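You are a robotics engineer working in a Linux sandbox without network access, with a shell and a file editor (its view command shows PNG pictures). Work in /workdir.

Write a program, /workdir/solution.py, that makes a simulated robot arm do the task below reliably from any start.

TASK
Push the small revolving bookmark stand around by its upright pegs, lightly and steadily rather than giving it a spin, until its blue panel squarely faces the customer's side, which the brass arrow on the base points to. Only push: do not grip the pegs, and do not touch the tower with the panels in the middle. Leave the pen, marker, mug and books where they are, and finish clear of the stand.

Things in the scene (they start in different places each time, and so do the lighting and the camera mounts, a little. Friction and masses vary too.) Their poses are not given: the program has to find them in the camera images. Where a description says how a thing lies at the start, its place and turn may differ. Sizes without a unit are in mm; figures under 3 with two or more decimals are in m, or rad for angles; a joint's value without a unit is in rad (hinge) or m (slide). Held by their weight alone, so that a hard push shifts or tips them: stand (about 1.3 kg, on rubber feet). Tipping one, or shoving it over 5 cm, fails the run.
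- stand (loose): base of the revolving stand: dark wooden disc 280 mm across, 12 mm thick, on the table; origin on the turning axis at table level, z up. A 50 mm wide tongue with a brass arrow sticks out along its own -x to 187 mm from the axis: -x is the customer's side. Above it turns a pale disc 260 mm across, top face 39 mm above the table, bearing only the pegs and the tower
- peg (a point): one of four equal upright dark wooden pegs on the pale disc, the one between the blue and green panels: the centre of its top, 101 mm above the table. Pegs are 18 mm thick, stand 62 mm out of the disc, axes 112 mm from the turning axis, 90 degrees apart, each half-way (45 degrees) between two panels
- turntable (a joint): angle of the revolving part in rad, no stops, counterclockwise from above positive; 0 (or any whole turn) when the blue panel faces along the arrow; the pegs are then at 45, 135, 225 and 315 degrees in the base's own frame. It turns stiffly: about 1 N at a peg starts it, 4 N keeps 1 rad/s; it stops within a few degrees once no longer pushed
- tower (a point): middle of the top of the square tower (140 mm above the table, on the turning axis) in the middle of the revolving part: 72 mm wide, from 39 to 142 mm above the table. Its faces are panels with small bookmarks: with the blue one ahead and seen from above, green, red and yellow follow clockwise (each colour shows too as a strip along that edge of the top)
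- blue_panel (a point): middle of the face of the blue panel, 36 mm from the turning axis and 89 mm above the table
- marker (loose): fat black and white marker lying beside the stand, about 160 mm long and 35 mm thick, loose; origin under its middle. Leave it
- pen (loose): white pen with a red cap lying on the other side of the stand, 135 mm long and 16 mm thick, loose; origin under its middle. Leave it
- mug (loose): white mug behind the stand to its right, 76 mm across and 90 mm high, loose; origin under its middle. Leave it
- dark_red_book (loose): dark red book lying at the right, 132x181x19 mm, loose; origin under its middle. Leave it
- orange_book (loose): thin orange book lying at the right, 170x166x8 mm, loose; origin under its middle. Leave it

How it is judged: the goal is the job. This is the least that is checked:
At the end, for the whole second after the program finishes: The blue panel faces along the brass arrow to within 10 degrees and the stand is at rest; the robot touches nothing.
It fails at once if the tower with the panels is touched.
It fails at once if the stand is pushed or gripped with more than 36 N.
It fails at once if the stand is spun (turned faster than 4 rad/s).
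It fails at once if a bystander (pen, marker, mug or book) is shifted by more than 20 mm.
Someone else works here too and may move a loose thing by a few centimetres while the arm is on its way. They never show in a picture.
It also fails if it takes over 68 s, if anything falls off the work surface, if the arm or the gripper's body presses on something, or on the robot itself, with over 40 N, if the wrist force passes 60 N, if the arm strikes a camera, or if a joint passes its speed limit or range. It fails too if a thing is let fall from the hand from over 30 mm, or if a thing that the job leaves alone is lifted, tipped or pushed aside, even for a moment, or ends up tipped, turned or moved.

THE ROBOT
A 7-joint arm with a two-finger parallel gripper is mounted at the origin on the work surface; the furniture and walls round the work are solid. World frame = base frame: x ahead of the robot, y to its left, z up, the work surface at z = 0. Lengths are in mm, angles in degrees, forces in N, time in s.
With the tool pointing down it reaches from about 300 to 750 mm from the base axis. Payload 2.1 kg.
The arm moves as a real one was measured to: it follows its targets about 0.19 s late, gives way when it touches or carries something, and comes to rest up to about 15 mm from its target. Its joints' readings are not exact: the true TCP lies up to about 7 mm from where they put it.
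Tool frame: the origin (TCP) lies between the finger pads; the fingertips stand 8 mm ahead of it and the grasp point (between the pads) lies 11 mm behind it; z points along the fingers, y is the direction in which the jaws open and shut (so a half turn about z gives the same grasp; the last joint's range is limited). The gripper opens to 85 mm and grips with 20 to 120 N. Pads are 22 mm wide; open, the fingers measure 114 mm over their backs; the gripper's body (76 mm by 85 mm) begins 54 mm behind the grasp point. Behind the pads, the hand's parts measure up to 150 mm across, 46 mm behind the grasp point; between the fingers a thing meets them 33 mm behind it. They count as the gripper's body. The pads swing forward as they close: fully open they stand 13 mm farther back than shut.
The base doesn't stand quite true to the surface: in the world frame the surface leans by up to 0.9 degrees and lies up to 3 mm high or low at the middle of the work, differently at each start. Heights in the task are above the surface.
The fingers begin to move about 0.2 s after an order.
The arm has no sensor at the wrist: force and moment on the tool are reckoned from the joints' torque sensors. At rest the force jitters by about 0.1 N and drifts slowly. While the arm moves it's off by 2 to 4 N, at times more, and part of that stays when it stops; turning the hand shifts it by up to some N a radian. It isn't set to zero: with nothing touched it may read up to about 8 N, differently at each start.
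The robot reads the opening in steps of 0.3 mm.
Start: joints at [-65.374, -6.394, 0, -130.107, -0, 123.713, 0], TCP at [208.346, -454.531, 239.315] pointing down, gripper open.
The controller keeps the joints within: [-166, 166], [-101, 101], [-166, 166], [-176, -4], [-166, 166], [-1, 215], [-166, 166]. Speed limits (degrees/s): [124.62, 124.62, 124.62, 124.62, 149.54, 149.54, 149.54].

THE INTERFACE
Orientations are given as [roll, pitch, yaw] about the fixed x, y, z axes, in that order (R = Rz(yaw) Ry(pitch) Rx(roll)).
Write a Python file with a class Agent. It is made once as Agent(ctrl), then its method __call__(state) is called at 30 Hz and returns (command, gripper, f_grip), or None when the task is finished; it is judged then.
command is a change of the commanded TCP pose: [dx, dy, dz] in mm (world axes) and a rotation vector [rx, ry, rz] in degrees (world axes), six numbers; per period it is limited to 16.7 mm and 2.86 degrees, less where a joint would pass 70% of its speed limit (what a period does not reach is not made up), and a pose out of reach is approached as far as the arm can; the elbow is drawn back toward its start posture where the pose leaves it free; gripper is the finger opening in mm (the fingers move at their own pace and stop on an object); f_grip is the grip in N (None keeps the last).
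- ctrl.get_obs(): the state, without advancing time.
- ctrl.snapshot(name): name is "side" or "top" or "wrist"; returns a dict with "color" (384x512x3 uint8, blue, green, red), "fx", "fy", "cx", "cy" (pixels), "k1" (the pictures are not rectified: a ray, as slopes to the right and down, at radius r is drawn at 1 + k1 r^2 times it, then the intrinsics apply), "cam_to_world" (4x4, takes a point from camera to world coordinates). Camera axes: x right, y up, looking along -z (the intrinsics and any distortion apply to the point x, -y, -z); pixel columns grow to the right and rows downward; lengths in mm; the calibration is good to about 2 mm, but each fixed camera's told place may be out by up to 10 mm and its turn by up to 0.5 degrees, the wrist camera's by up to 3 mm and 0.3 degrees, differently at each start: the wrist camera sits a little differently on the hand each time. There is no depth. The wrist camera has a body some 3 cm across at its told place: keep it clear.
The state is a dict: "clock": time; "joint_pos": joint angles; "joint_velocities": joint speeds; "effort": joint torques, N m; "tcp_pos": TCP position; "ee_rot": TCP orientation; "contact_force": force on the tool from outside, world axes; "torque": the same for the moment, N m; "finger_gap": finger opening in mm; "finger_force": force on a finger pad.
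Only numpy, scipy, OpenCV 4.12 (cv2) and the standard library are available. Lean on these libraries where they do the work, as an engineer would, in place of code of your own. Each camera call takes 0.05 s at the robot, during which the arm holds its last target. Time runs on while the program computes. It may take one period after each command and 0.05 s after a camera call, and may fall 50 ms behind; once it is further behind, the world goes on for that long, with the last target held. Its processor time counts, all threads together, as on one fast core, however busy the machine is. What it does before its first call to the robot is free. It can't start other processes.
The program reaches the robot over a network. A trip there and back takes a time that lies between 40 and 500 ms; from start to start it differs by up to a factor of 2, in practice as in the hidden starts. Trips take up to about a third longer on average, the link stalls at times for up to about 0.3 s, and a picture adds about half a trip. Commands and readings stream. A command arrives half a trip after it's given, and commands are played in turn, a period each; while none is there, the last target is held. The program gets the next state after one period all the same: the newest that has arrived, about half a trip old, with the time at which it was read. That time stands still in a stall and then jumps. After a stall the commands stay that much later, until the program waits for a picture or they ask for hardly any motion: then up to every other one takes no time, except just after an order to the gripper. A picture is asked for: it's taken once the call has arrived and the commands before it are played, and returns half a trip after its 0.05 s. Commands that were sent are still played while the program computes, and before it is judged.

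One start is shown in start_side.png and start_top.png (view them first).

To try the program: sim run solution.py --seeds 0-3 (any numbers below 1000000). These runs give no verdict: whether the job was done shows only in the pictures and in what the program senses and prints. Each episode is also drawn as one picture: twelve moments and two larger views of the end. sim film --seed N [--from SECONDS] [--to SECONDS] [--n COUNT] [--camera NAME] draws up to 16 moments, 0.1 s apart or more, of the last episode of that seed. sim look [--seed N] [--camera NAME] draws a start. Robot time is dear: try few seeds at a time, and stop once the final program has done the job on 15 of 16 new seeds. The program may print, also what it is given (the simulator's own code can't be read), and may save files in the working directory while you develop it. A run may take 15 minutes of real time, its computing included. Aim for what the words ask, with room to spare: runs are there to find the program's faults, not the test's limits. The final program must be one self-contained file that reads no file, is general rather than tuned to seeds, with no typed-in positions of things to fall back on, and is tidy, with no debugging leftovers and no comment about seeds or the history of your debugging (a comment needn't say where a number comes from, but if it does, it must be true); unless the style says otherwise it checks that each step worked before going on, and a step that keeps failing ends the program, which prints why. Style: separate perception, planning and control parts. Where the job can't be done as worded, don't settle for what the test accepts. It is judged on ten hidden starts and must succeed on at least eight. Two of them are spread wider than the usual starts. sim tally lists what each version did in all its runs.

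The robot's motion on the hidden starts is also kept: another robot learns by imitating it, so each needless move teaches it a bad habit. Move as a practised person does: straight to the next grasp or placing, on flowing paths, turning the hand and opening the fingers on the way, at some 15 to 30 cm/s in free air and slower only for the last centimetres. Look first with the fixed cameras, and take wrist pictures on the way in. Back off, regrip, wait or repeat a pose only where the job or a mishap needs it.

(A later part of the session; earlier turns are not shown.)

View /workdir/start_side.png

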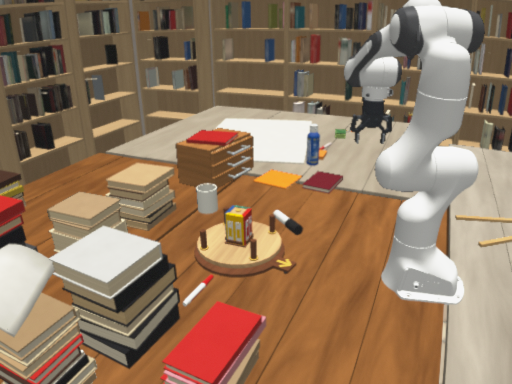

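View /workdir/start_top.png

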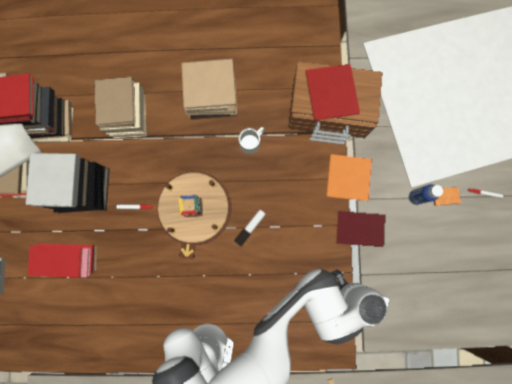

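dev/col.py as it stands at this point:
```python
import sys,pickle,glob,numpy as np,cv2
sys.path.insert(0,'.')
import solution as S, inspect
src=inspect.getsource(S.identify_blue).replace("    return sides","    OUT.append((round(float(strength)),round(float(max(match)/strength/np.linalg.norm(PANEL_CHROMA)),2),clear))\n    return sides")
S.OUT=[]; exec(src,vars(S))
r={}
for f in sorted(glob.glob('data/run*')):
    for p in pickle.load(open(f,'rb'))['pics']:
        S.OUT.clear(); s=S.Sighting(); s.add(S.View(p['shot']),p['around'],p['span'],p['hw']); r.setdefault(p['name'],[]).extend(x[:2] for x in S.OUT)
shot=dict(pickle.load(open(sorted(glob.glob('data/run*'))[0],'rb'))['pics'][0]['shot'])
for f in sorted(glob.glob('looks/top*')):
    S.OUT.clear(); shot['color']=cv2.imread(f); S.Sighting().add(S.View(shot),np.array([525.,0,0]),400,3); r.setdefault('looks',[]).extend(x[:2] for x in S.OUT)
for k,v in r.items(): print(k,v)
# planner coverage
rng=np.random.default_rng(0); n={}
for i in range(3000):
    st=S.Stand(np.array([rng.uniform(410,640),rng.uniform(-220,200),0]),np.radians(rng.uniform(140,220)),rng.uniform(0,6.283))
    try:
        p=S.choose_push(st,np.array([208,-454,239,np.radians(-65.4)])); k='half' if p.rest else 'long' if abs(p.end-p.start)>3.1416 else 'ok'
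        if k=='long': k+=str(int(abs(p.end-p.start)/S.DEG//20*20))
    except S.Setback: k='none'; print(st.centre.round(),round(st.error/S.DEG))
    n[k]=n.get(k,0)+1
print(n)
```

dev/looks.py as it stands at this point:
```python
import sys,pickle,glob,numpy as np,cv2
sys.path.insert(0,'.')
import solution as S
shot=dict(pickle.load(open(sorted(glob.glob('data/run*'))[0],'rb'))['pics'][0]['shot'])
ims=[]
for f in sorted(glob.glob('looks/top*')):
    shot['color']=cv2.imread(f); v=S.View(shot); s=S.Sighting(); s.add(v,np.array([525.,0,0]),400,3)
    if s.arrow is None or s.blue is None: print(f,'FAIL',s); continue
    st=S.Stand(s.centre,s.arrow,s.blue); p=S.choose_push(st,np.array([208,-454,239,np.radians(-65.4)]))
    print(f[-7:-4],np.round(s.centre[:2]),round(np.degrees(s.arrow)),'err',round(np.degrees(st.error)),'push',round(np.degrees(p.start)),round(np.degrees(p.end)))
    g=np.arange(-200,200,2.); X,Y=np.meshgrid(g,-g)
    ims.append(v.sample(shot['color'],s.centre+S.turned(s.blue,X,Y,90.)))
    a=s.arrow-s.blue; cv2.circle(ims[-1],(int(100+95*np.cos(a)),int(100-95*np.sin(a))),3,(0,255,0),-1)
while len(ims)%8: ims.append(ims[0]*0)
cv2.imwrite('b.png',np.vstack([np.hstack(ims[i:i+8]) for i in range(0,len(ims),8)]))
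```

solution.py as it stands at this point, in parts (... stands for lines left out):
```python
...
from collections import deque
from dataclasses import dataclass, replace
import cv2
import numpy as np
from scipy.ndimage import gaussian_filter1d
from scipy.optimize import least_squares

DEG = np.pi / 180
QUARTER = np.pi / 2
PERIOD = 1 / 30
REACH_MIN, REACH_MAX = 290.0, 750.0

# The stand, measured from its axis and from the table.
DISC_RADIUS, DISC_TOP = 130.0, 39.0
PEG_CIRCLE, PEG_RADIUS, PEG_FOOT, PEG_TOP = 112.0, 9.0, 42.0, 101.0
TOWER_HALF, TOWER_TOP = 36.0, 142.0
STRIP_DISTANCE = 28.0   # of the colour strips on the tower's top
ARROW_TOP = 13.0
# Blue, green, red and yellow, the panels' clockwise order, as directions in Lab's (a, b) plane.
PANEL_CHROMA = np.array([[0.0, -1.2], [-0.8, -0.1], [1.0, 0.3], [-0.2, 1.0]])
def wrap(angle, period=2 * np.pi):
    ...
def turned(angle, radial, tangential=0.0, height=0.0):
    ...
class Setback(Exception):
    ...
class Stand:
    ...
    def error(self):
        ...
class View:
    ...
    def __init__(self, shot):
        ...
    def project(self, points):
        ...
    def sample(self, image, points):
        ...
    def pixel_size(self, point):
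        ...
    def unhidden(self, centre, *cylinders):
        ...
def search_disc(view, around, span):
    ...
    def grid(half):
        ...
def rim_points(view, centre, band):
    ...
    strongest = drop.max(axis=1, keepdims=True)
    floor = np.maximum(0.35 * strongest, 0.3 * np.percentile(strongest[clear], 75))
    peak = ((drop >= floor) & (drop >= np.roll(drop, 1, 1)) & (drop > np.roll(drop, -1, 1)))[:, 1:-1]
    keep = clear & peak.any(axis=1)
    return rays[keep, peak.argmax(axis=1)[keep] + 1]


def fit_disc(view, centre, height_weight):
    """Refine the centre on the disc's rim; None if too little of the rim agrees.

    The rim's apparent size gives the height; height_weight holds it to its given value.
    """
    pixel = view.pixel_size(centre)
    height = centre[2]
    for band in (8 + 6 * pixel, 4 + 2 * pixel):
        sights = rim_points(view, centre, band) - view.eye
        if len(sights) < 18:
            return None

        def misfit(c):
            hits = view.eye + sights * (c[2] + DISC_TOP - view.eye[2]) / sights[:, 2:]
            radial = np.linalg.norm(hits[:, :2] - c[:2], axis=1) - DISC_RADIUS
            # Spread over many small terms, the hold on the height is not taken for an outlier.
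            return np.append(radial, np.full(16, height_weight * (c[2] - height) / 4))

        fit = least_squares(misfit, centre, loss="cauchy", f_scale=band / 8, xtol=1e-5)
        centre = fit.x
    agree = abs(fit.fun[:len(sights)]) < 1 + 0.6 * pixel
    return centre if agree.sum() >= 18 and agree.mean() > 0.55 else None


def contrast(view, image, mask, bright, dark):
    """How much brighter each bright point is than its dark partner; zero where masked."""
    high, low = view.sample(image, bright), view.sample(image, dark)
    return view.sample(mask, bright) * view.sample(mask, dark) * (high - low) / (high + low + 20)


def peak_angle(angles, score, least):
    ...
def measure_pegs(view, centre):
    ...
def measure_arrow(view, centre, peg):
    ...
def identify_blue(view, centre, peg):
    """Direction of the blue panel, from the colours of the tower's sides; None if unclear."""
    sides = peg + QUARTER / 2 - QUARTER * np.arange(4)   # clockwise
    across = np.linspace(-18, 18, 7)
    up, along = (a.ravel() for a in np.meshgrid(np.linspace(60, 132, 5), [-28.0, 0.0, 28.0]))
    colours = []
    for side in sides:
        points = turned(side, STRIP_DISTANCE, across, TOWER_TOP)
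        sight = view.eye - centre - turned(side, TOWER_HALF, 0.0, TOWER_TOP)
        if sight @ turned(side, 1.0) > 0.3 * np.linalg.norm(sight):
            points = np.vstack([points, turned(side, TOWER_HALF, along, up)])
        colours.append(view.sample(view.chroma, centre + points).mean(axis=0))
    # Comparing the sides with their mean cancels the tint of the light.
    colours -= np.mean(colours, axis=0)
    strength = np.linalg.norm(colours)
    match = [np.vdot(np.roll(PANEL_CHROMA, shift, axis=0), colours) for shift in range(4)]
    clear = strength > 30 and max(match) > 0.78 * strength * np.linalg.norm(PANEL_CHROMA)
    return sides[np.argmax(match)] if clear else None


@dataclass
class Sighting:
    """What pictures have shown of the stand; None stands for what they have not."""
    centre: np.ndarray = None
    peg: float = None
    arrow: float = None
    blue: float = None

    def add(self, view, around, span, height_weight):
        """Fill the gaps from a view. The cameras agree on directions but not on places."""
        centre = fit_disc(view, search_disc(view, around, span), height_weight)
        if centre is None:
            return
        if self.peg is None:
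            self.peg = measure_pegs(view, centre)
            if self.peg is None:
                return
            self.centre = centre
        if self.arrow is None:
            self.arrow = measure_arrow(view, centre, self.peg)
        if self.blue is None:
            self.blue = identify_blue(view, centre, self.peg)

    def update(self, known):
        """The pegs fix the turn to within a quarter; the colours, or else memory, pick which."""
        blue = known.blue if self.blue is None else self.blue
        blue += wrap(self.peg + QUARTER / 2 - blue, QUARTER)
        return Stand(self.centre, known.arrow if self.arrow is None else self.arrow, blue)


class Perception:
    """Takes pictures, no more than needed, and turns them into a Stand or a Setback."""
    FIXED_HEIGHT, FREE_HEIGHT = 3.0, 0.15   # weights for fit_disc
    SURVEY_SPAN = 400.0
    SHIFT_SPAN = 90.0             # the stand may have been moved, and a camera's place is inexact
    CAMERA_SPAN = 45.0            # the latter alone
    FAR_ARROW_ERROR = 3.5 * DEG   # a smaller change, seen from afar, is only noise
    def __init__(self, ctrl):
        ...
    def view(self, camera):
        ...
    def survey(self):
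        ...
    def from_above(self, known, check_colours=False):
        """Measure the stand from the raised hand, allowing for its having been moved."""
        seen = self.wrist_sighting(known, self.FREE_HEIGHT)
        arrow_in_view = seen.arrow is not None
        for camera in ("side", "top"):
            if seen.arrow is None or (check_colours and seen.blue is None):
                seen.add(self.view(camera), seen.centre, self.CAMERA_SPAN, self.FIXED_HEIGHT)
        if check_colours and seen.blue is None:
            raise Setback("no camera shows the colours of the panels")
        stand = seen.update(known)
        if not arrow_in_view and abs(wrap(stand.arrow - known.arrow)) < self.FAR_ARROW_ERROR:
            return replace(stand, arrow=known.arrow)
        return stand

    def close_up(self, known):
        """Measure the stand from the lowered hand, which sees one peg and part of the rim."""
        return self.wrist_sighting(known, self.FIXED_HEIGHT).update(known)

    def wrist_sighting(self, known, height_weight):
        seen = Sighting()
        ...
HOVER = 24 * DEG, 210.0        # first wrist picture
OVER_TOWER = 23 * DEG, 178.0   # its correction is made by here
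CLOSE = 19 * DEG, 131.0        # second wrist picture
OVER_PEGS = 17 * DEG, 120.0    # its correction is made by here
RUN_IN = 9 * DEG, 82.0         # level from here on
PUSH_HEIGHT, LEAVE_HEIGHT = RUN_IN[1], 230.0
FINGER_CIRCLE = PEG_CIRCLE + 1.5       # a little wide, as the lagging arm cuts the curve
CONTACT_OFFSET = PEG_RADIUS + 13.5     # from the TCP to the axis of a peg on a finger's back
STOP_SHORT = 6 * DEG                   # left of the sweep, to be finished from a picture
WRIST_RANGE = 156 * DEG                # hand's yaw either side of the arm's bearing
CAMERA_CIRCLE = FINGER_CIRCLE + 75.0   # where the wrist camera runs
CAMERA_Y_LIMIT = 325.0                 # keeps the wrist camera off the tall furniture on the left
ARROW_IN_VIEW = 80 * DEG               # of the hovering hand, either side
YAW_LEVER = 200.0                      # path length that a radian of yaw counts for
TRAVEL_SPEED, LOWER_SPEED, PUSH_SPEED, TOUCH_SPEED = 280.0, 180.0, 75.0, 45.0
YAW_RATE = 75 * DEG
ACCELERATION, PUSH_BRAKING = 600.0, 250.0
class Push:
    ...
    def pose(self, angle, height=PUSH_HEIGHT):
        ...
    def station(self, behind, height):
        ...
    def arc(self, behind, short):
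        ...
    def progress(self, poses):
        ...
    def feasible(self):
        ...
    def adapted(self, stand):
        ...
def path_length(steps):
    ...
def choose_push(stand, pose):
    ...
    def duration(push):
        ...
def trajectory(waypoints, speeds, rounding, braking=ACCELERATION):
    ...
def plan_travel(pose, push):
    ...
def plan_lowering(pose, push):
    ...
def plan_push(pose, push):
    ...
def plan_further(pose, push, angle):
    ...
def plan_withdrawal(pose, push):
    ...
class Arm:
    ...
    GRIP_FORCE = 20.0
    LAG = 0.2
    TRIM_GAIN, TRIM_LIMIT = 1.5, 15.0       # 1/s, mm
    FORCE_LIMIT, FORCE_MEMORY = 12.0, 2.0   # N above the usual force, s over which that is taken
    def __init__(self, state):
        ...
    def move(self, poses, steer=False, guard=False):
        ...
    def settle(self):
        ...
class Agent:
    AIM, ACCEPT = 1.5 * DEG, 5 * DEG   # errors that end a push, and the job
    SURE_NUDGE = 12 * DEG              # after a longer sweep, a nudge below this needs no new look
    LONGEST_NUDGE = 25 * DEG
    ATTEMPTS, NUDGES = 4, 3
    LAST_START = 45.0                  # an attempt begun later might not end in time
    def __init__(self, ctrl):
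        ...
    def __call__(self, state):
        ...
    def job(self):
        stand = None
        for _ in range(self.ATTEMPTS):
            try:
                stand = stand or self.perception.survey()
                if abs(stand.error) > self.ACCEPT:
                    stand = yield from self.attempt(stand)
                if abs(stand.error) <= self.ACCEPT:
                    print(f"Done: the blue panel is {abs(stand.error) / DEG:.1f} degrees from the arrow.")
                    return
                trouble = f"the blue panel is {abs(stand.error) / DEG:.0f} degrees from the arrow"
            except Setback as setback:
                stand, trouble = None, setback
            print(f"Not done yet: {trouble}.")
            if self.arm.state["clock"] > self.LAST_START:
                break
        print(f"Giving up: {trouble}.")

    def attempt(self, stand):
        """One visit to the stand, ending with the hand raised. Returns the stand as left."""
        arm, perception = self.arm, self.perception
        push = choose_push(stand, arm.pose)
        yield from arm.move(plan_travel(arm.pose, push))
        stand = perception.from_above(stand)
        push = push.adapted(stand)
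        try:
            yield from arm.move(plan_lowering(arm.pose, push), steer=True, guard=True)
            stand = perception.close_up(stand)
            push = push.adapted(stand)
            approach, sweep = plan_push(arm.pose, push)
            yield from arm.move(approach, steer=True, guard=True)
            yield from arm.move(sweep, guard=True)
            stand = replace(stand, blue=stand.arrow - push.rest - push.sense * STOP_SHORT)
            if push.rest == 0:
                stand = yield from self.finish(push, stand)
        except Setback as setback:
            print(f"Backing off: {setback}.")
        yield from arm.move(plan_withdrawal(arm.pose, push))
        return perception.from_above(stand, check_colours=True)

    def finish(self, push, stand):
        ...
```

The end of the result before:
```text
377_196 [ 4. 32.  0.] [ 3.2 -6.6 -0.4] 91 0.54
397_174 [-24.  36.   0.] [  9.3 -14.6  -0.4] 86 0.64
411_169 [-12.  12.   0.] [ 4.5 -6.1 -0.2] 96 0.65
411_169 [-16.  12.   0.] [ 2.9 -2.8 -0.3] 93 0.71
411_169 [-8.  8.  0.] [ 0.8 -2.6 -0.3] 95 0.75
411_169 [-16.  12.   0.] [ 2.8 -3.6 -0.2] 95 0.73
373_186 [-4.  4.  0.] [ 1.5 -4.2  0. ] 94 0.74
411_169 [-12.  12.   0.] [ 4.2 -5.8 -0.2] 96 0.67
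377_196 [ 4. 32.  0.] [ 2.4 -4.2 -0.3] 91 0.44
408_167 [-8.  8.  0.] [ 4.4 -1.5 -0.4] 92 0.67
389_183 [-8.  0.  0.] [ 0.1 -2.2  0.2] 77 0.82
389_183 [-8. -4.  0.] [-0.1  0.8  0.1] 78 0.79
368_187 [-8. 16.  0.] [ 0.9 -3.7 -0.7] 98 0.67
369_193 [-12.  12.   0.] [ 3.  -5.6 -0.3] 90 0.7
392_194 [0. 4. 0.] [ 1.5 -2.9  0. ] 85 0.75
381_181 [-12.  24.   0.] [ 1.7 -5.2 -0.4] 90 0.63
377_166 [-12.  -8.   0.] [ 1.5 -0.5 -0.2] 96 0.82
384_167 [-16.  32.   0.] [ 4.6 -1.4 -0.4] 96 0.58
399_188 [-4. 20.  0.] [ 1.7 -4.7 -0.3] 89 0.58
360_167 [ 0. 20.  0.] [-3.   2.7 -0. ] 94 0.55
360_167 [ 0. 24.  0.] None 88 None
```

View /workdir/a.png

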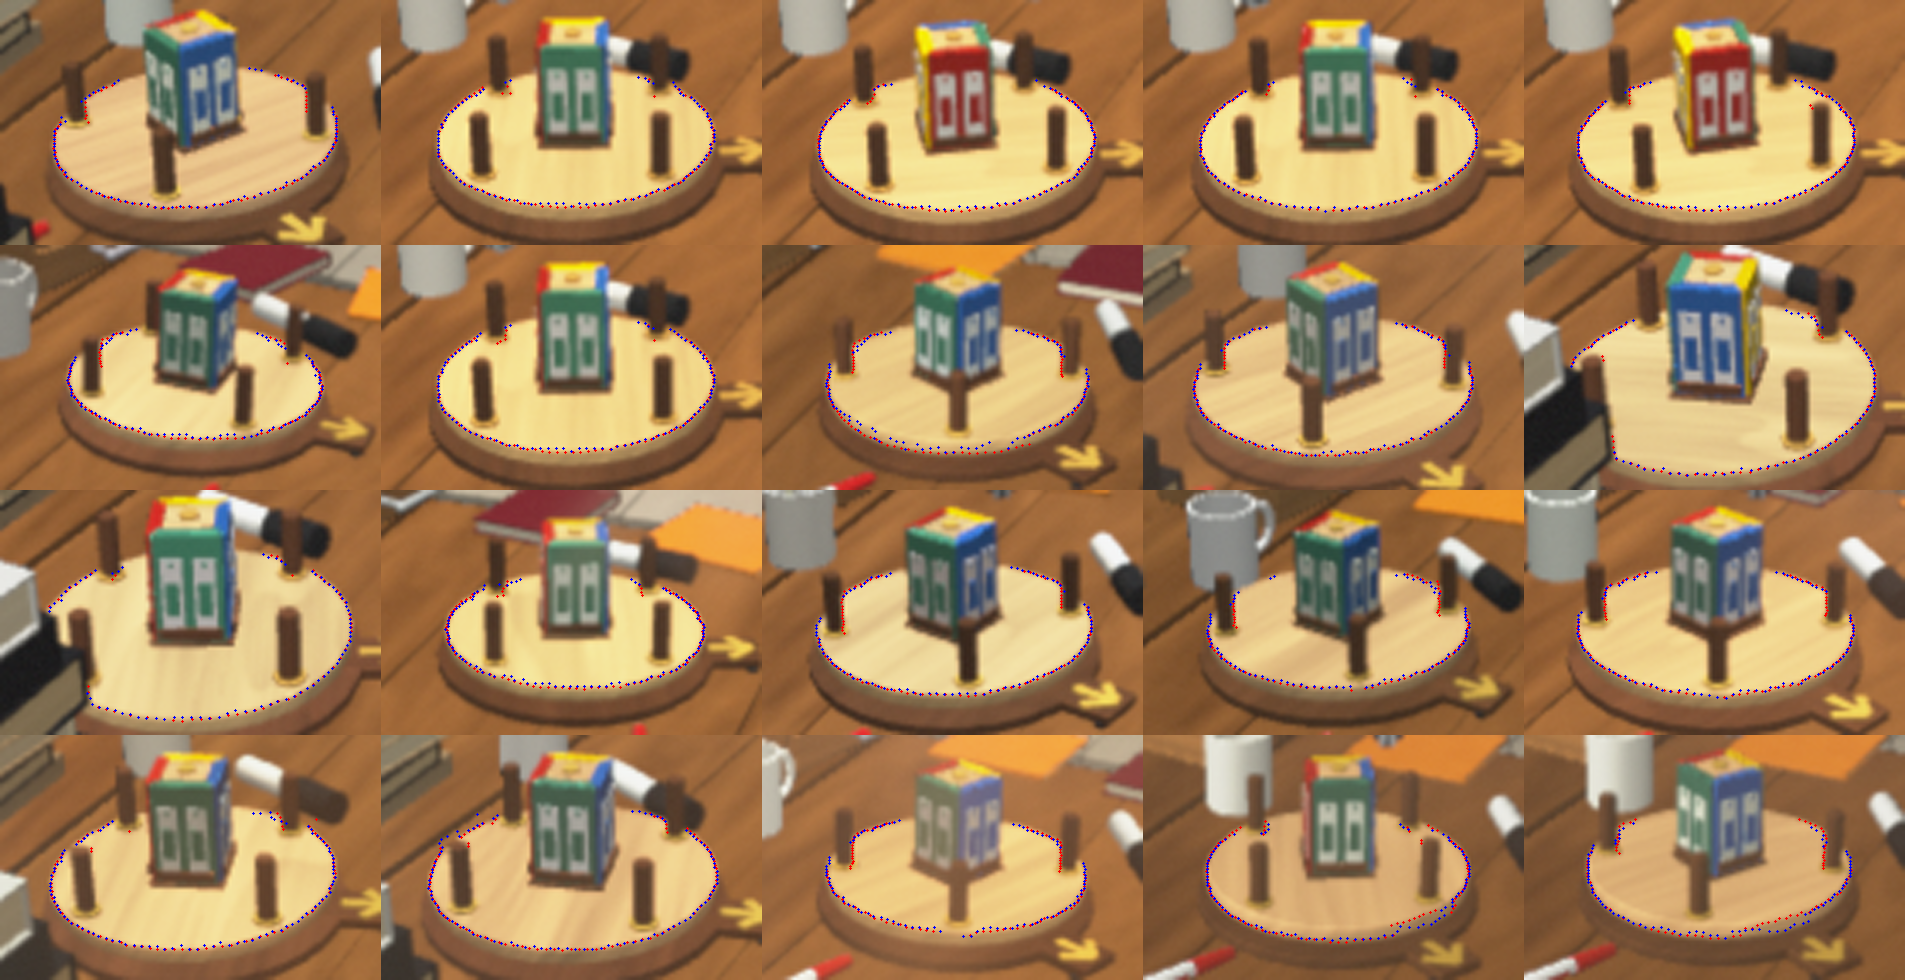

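```bash
cd /workdir; python3 dev/off.py 0 > /tmp/before.txt; python3 - <<'E'
s=open('solution.py').read()
def rep(a,b):
    global s
    assert s.count(a)==1,(s.count(a),a)
    s=s.replace(a,b)
def between(a,b,new):
    global s
    i=s.index(a); j=s.index(b,i) if b else len(s)
    s=s[:i]+new+s[j:]
rep("DISC_RADIUS, DISC_TOP = 130.0, 39.0","DISC_RADIUS, DISC_BOTTOM, DISC_TOP = 130.0, 27.0, 39.0")
between("def fit_disc","def contrast",'''def rim_misfit(eye, sights, centre):
    """How far outside the disc's rim each line of sight passes."""
    def beyond(height):
        hits = eye + sights * (centre[2] + height - eye[2]) / sights[:, 2:]
        return np.linalg.norm(hits[:, :2] - centre[:2], axis=1) - DISC_RADIUS

    # Seen from low down, a well lit side wall moves the edge to the rim's lower lip.
    upper, lower = beyond(DISC_TOP), beyond(DISC_BOTTOM)
    return np.where((upper - lower > 7) & (abs(lower) < abs(upper)), lower, upper)


def fit_disc(view, centre, height_weight):
    """Refine the centre on the disc's rim; None if too little of the rim agrees.

    The rim's apparent size gives the height; height_weight holds it to its given value.
    """
    def misfit(guess, sights):
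        # Spread over many small terms, the hold on the height is not taken for an outlier.
        hold = np.full(16, height_weight * (guess[2] - height) / 4)
        return np.append(rim_misfit(view.eye, sights, guess), hold)

    pixel, height = view.pixel_size(centre), centre[2]
    for band in (8 + 6 * pixel, 4 + 2 * pixel):
        sights = rim_points(view, centre, band) - view.eye
        if len(sights) < 18:
            return None
        centre = least_squares(misfit, centre, args=(sights,), loss="cauchy", f_scale=band / 8, xtol=1e-5).x
    agree = abs(rim_misfit(view.eye, sights, centre)) < 0.5 + 1.3 * pixel
    return centre if agree.sum() >= 18 and agree.mean() > 0.5 else None


''')
between("    def update(self, known):","class Perception",'''    def update(self, known, arrow_noise):
        """The known stand brought up to date; a turn of the arrow within its noise is ignored."""
        # The pegs fix the turn to within a quarter; the colours, or else memory, pick which.
        blue = known.blue if self.blue is None else self.blue
        blue += wrap(self.peg + QUARTER / 2 - blue, QUARTER)
        changed = self.arrow is not None and abs(wrap(self.arrow - known.arrow)) > arrow_noise
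        return Stand(self.centre, self.arrow if changed else known.arrow, blue)


''')
rep("    FAR_ARROW_ERROR = 3.5 * DEG   # a smaller change, seen from afar, is only noise","    ARROW_NOISE = 3.5 * DEG       # when it is seen from afar or half hidden")
rep("        arrow_in_view = seen.arrow is not None\n","        arrow_noise = self.ARROW_NOISE if seen.arrow is None else 0.0\n")
between("        stand = seen.update(known)\n","    def close_up","        return seen.update(known, arrow_noise)\n\n")
rep("self.FIXED_HEIGHT).update(known)","self.FIXED_HEIGHT).update(known, self.ARROW_NOISE)")
open('solution.py','w').write(s)
E
python3 dev/off.py 0 > /tmp/after.txt; echo; diff <(grep -v side /tmp/before.txt) <(grep -v side /tmp/after.txt) | head -40; paste <(grep side /tmp/before.txt | cut -c1-60) <(grep side /tmp/after.txt); python3 dev/col.py 2>/dev/null| grep ^side; python3 dev/looks.py | grep -c err
```

```text

  4 side 224 [ 461.7 -121.8   -4.4] 21.6 159.0 156.6 [(0.06,	  4 side 224 [ 461.8 -122.1   -4.4] 21.4 158.9 156.4 [(0.06, 0.05), (0.29, 0.04)] 
  4 side 231 [551.8  60.9   3.3] 15.9 152.2 150.9 [(0.12, 0.	  4 side 231 [551.8  60.9   3.3] 15.9 152.2 150.9 [(0.12, 0.03), (0.37, 0.07)] 
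  4 side 226 [504.9 -11.1   0.6] 67.6 207.3 202.6 [(0.2, -0.	  4 side 226 [504.9 -11.1   0.6] 67.6 207.3 202.6 [(0.2, -0.01), (0.22, 0.03)] 
  8 side 232 [504.1  -8.8   1.7] 78.1 207.4 303.1 [(0.19, 0.	  8 side 232 [504.1  -8.8   1.7] 78.1 207.4 303.1 [(0.19, 0.01), (0.23, 0.03)] 
  13 side 226 [507.9  -5.2   0.3] 68.9 207.3 203.9 [(0.2, 0.	  13 side 226 [507.9  -5.2   0.3] 68.9 207.3 203.9 [(0.2, 0.0), (0.23, 0.03)] 
  17 side 231 [506.9  -3.2   1.5] 81.6 207.3 306.6 [(0.19, 0	  17 side 231 [506.9  -3.2   1.5] 81.6 207.3 306.6 [(0.19, 0.02), (0.23, 0.03)] 
  5 side 225 [ 515.5 -163.9    0.6] 48.8 184.0 183.8 [(0.13,	  5 side 225 [ 515.5 -163.9    0.6] 48.8 184.0 183.8 [(0.13, 0.03), (0.23, 0.04)] 
  5 side 228 [504.7 -10.8   0.6] 69.1 207.3 204.1 [(0.2, -0.	  5 side 228 [504.7 -10.8   0.6] 69.1 207.3 204.1 [(0.2, -0.0), (0.23, 0.03)] 
  5 side 227 [ 463.4 -117.3   -4. ] 10.4 158.7 145.4 [(0.06,	  5 side 227 [ 463.6 -117.4   -4. ] 10.3 158.7 145.3 [(0.06, 0.05), (0.27, 0.03)] 
  5 side 229 [577.4  36.4  -3.3] 21.1 157.1 156.1 [(0.1, 0.0	  5 side 229 [577.4  36.4  -3.3] 21.1 157.1 156.1 [(0.1, 0.04), (0.35, 0.17)] 
  4 side 231 [549.3 149.8   3.7] 65.0 205.9 110.0 [(0.14, 0.	  4 side 231 [549.3 149.8   3.7] 65.0 205.9 110.0 [(0.14, 0.01), (0.31, 0.07)] 
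  9 side 232 [549.5 148.9   2.8] 72.5 206.1 207.5 [(0.18, -0	  9 side 232 [549.5 148.9   2.8] 72.5 206.1 207.5 [(0.18, -0.0), (0.31, 0.07)] 
  5 side 225 [ 433.1 -169.4   -5.2] 67.0 201.5 202.0 [(0.19,	  5 side 225 [ 433.1 -169.4   -5.2] 67.0 201.5 202.0 [(0.19, 0.0), (0.23, 0.01)] 
  5 side 226 [527.2 -36.6   0.7] 31.2 166.9 166.2 [(0.14, 0.	  5 side 226 [527.2 -36.6   0.7] 31.2 166.9 166.2 [(0.14, 0.06), (0.37, 0.04)] 
  5 side 234 [586.8 -86.5   1.1] 36.5 173.2 171.5 [(0.1, 0.0	  5 side 234 [586.8 -86.5   1.1] 36.5 173.2 171.5 [(0.1, 0.05), (0.26, 0.05)] 
  5 side 229 [502.2 -44.1   4.9] 26.7 163.2 161.7 [(0.1, 0.0	  5 side 229 [502.2 -44.1   4.9] 26.7 163.2 161.7 [(0.1, 0.05), (0.34, 0.02)] 
  5 side 230 [579.4  54.5  -0.3] 62.9 198.1 197.9 [(0.16, 0.	  5 side 230 [579.4  54.5  -0.3] 62.9 198.1 197.9 [(0.16, 0.0), (0.27, 0.06)] 
  5 side 228 [583.   80.5  -2.5] 64.1 196.8 199.1 [(0.11, 0.	  5 side 228 [583.   80.5  -2.5] 64.1 196.8 199.1 [(0.11, 0.01), (0.3, 0.05)] 
  5 side 236 [ 497.2 -111.    -2.7] 24.9 160.2 159.9 [(0.08,	  5 side 236 [ 497.2 -111.    -2.7] 24.9 160.2 159.9 [(0.08, 0.03), (0.3, 0.02)] 
  5 side 226 [535.9 -79.1  -1.4] 75.7 None 210.7 [(0.12, -0.	  5 side 226 [535.9 -79.1  -1.4] 75.7 None 210.7 [(0.12, -0.01), (0.11, 0.02)] 
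  10 side 224 None None None None [] 	  10 side 224 [545.5 -96.5  -2.9] 18.1 153.2 153.1 [(0.09, 0.04), (0.26, 0.02)] 
side [504.8 -12.   -0.2] 24.6 207.5 339.6 [(0.12, 0.04), (0.	side [505.  -12.1  -0.2] 24.6 207.4 339.6 [(0.12, 0.05), (0.22, 0.03)]
side [505.1 -13.   -0.8] 24.5 207.4 339.5 [(0.12, 0.04), (0.	side [505.1 -13.   -0.8] 24.5 207.4 339.5 [(0.12, 0.04), (0.22, 0.03)]
side [505.1 -12.9  -0.8] 24.5 207.5 339.5 [(0.12, 0.05), (0.	side [505.1 -12.9  -0.8] 24.5 207.5 339.5 [(0.12, 0.05), (0.22, 0.03)]
side [505.2 -12.8  -0.8] 24.6 207.5 339.6 [(0.12, 0.04), (0.	side [505.2 -12.8  -0.8] 24.6 207.5 339.6 [(0.12, 0.04), (0.22, 0.03)]
side [554.3  56.5  -0.4] 3.7 152.3 48.7 [(0.15, 0.01), (0.37	side [554.3  56.5  -0.4] 3.7 152.3 48.7 [(0.15, 0.01), (0.37, 0.07)]
side [554.6  56.6  -0.5] 3.9 152.5 48.9 [(0.14, 0.01), (0.37	side [554.6  56.6  -0.5] 3.9 152.5 48.9 [(0.14, 0.01), (0.37, 0.07)]
side [554.7  56.4  -0.5] 3.9 152.4 48.9 [(0.14, 0.01), (0.38	side [554.7  56.4  -0.5] 3.9 152.4 48.9 [(0.14, 0.01), (0.38, 0.07)]
side [554.4  56.1  -0.4] 3.6 152.2 48.6 [(0.15, 0.01), (0.37	side [554.4  56.1  -0.4] 3.6 152.2 48.6 [(0.15, 0.01), (0.37, 0.07)]
side [(74, 0.97), (37, 0.82), (93, 0.98), (75, 0.92), (90, 0.98), (73, 0.91), (77, 0.97), (96, 0.98), (63, 0.96), (64, 0.96), (95, 0.98), (108, 0.98), (84, 0.98), (63, 0.97), (72, 0.96), (59, 0.97), (94, 0.97), (34, 0.83), (50, 0.95), (58, 0.97), (61, 0.96)]
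48
```

```bash
cd /workdir; python3 - <<'E'
s=open('solution.py').read()
a='''        stand = perception.from_above(stand)
'''
assert s.count(a)==1
s=s.replace(a,a+'''        if abs(stand.error) <= self.ACCEPT:
            return stand
''')
open('solution.py','w').write(s)
E
python3 -m pyflakes solution.py 2>/dev/null; awk 'length>110' solution.py; sim run solution.py --seeds 2000-2007
```

```text
seed 2000: ran (13.21 s, 0.21 s of it while the program computed)
  peaks (forces smoothed over 0.04 s; joint_speed as a share of its limit): {'wrist_N': 3.71, 'joint_speed': 0.31}
  printed:
    Done: the blue panel is 0.5 degrees from the arrow.
seed 2001: ran (14.42 s, 0.18 s of it while the program computed)
  peaks (forces smoothed over 0.04 s; joint_speed as a share of its limit): {'wrist_N': 3.66, 'joint_speed': 0.33}
  printed:
    Done: the blue panel is 1.1 degrees from the arrow.
seed 2002: ran (13.31 s, 0.25 s of it while the program computed)
  peaks (forces smoothed over 0.04 s; joint_speed as a share of its limit): {'wrist_N': 3.36, 'joint_speed': 0.32}
  printed:
    Done: the blue panel is 0.1 degrees from the arrow.
seed 2003: ran (10.77 s, 0.22 s of it while the program computed)
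  peaks (forces smoothed over 0.04 s; joint_speed as a share of its limit): {'wrist_N': 3.34, 'joint_speed': 0.3}
  printed:
    Done: the blue panel is 0.4 degrees from the arrow.
seed 2004: ran (14.49 s, 0.12 s of it while the program computed)
  peaks (forces smoothed over 0.04 s; joint_speed as a share of its limit): {'wrist_N': 3.37, 'joint_speed': 0.32}
  printed:
    Done: the blue panel is 0.3 degrees from the arrow.
seed 2005: ran (10.62 s, 0.33 s of it while the program computed)
  peaks (forces smoothed over 0.04 s; joint_speed as a share of its limit): {'wrist_N': 3.16, 'joint_speed': 0.29}
  printed:
    Done: the blue panel is 0.6 degrees from the arrow.
seed 2006: ran (12.78 s, 0.17 s of it while the program computed)
  peaks (forces smoothed over 0.04 s; joint_speed as a share of its limit): {'wrist_N': 3.6, 'joint_speed': 0.3}
  printed:
    Done: the blue panel is 0.2 degrees from the arrow.
seed 2007: ran (12.7 s, 0.44 s of it while the program computed)
  peaks (forces smoothed over 0.04 s; joint_speed as a share of its limit): {'wrist_N': 3.92, 'joint_speed': 0.32}
  printed:
    Done: the blue panel is 0.2 degrees from the arrow.
seed 2000 drawn, picture: /workdir/pics/film_26_2000.png
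seed 2001 drawn, picture: /workdir/pics/film_26_2001.png
seed 2002 drawn, picture: /workdir/pics/film_26_2002.png
seed 2003 drawn, picture: /workdir/pics/film_26_2003.png
seed 2004 drawn, picture: /workdir/pics/film_26_2004.png
seed 2005 drawn, picture: /workdir/pics/film_26_2005.png
seed 2006 drawn, picture: /workdir/pics/film_26_2006.png
seed 2007 drawn, picture: /workdir/pics/film_26_2007.png
8 run
```

```bash
cd /workdir; sim run solution.py --seeds 2008-2015 | grep -v drawn; cat > dev/ends.py <<'E'
import subprocess,cv2,numpy as np,glob
out=[]
for s in range(2000,2016):
    im=cv2.imread(sorted(glob.glob(f'pics/film_*_{s}.png'))[-1])
    a=im[:225,:300]; b=im[450:675,900:1200]
    g=lambda x:cv2.cvtColor(x,cv2.COLOR_BGR2GRAY)
    cut=lambda x:cv2.resize(cv2.convertScaleAbs(x[85:185,85:215],alpha=1.5),None,fx=3.6,fy=3.6,interpolation=cv2.INTER_CUBIC)
    o=cut(b); cv2.putText(o,str(s),(5,20),0,.7,(0,255,255),2); out.append((o,cut(np.dstack([g(a),g(a),g(b)]))))
for n,k in(('a',0),('b',1)): cv2.imwrite(n+'.png',np.vstack([np.hstack([o[k] for o in out[i:i+4]]) for i in range(0,16,4)]))
E
python3 dev/ends.py
```

View /workdir/a.png

View /workdir/b.png

```text
seed 2008: ran (13.08 s, 0.13 s of it while the program computed)
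  peaks (forces smoothed over 0.04 s; joint_speed as a share of its limit): {'wrist_N': 3.75, 'joint_speed': 0.35}
  printed:
    Done: the blue panel is 0.9 degrees from the arrow.
seed 2009: ran (12.41 s, 0.24 s of it while the program computed)
  peaks (forces smoothed over 0.04 s; joint_speed as a share of its limit): {'wrist_N': 3.3, 'joint_speed': 0.32}
  printed:
    Done: the blue panel is 0.6 degrees from the arrow.
seed 2010: ran (11.46 s, 0.18 s of it while the program computed)
  peaks (forces smoothed over 0.04 s; joint_speed as a share of its limit): {'wrist_N': 4.17, 'joint_speed': 0.28}
  printed:
    Done: the blue panel is 0.1 degrees from the arrow.
seed 2011: ran (12.93 s, 0.24 s of it while the program computed)
  peaks (forces smoothed over 0.04 s; joint_speed as a share of its limit): {'wrist_N': 3.56, 'joint_speed': 0.31}
  printed:
    Done: the blue panel is 0.0 degrees from the arrow.
seed 2012: ran (11.95 s, 0.06 s of it while the program computed)
  peaks (forces smoothed over 0.04 s; joint_speed as a share of its limit): {'wrist_N': 3.53, 'joint_speed': 0.29}
  printed:
    Done: the blue panel is 0.2 degrees from the arrow.
seed 2013: ran (12.42 s, 0.54 s of it while the program computed)
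  peaks (forces smoothed over 0.04 s; joint_speed as a share of its limit): {'wrist_N': 3.44, 'joint_speed': 0.32}
  printed:
    Done: the blue panel is 1.3 degrees from the arrow.
seed 2014: ran (12.49 s, 0.43 s of it while the program computed)
  peaks (forces smoothed over 0.04 s; joint_speed as a share of its limit): {'wrist_N': 3.95, 'joint_speed': 0.29}
  printed:
    Done: the blue panel is 0.4 degrees from the arrow.
seed 2015: ran (11.28 s, 0.07 s of it while the program computed)
  peaks (forces smoothed over 0.04 s; joint_speed as a share of its limit): {'wrist_N': 3.64, 'joint_speed': 0.33}
  printed:
    Done: the blue panel is 1.0 degrees from the arrow.
8 run
```

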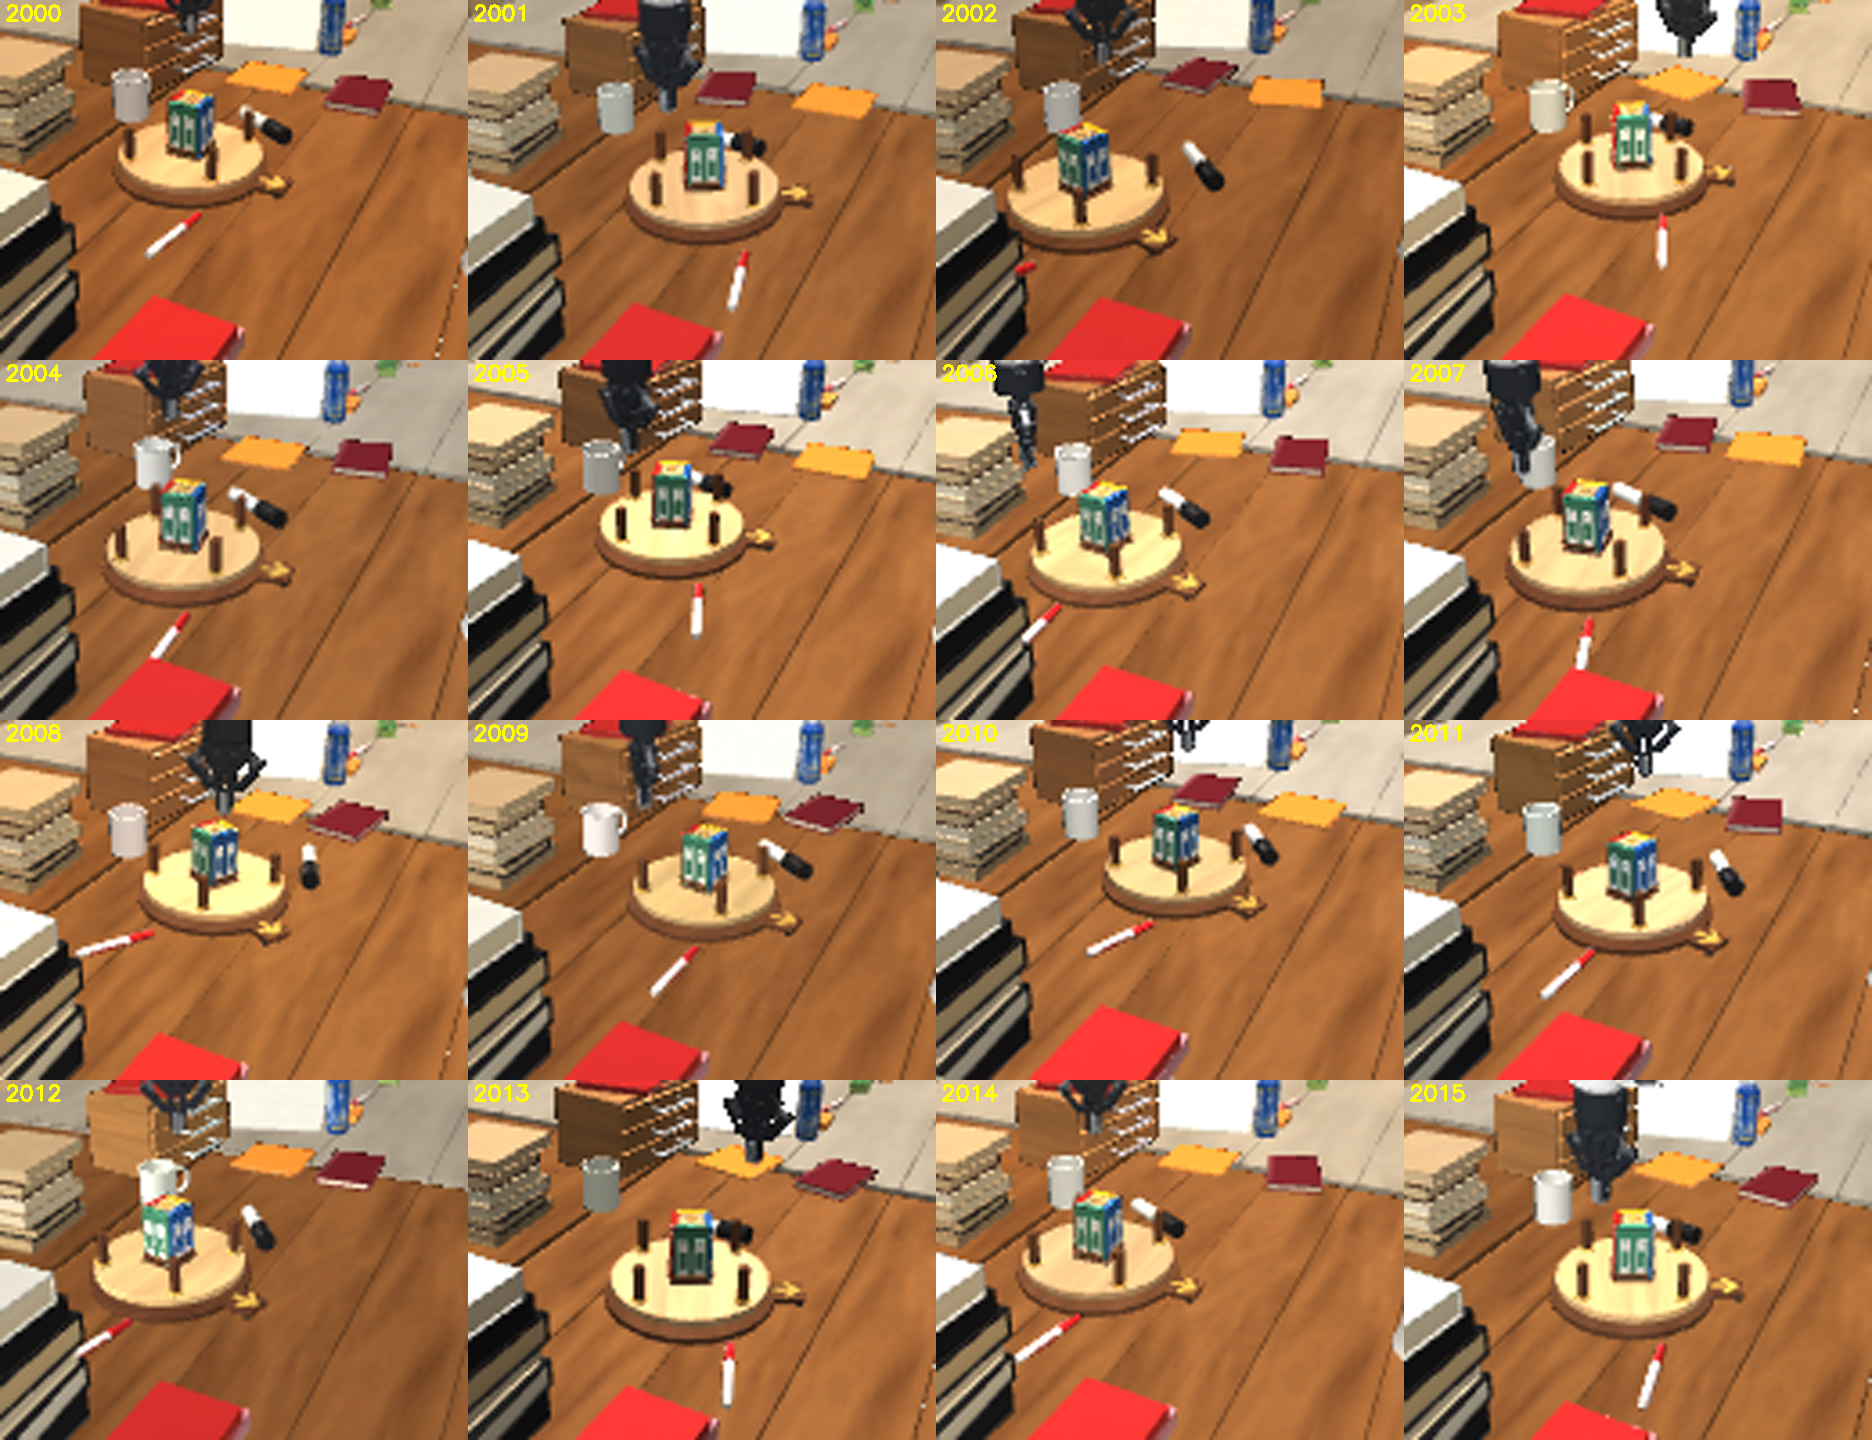

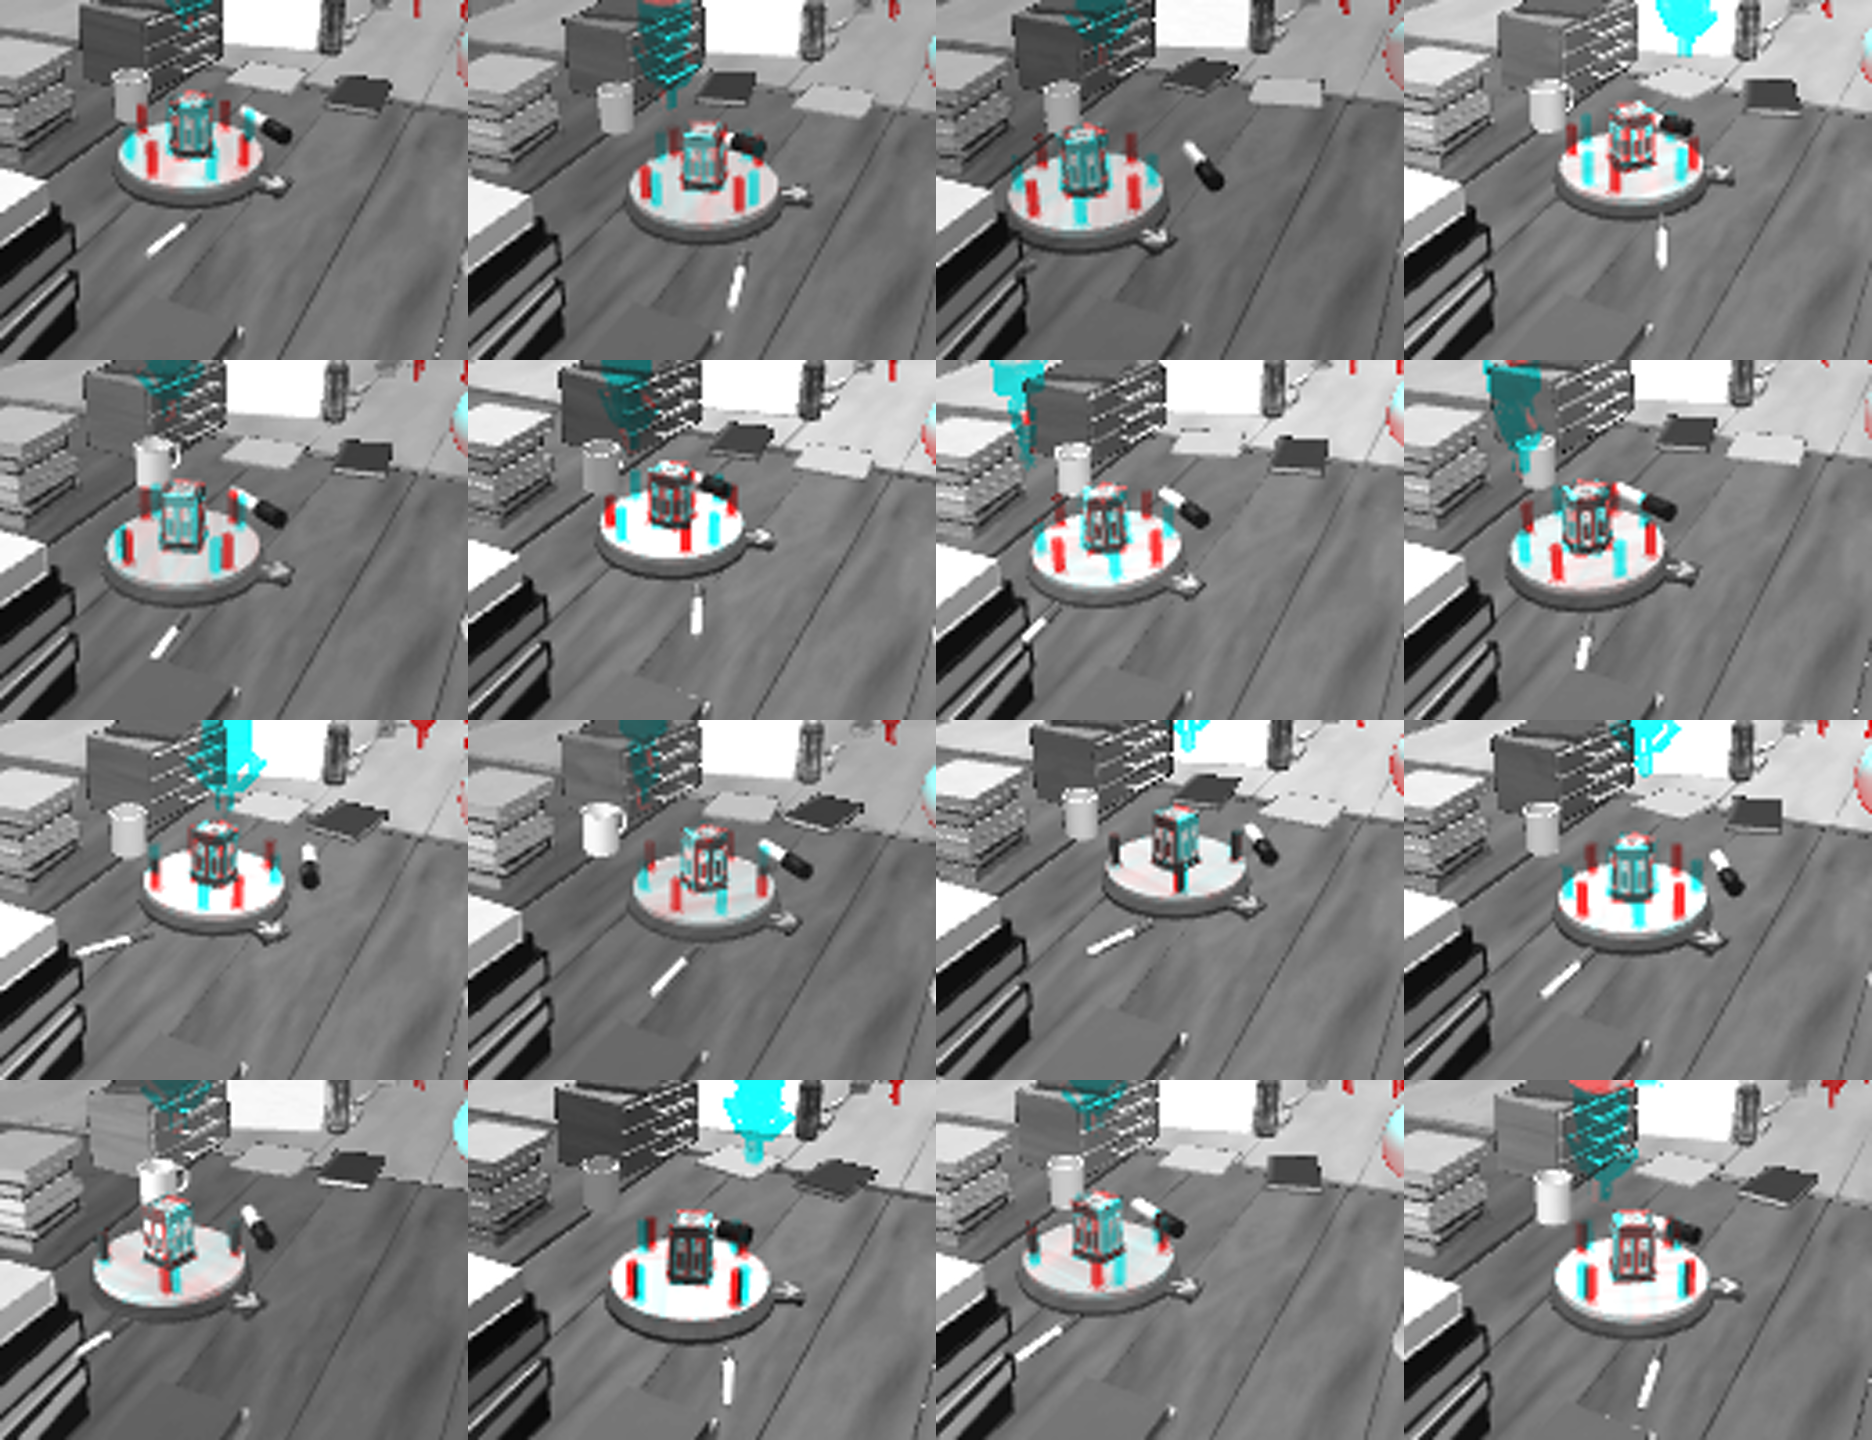

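```bash
cd /workdir; sim tally; grep -nE "seed|open\(|pickle|TODO" solution.py; wc -l solution.py
```

```text
version 1, dev/probe.py: 2 runs, on seeds 0-1; peak wrist force 1 N, highest fall 0 mm, largest shift of a thing to be left alone 0 mm
version 2, dev/logged.py: 3 runs, on seeds 0-2; peak wrist force 6 N, highest fall 0 mm, largest shift of a thing to be left alone 0 mm
version 3, dev/logged.py: 4 runs, on seeds 1-4; peak wrist force 4 N, highest fall 0 mm, largest shift of a thing to be left alone 0 mm
version 4, dev/logged.py: 6 runs, on seeds 5-8,103,116; peak wrist force 5 N, highest fall 0 mm, largest shift of a thing to be left alone 0 mm
version 5, dev/inj_9.py: 1 runs, on seeds 9; peak wrist force 5 N, highest fall 0 mm, largest shift of a thing to be left alone 0 mm
version 6, dev/inj_10.py: 1 runs, on seeds 10; peak wrist force 4 N, highest fall 0 mm, largest shift of a thing to be left alone 0 mm
version 7, dev/inj_11.py: 1 runs, on seeds 11; peak wrist force 4 N, highest fall 0 mm, largest shift of a thing to be left alone 0 mm
version 8, solution.py as it stands: 16 runs, on seeds 2000-2015; peak wrist force 4 N, highest fall 0 mm, largest shift of a thing to be left alone 0 mm
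597 solution.py
```

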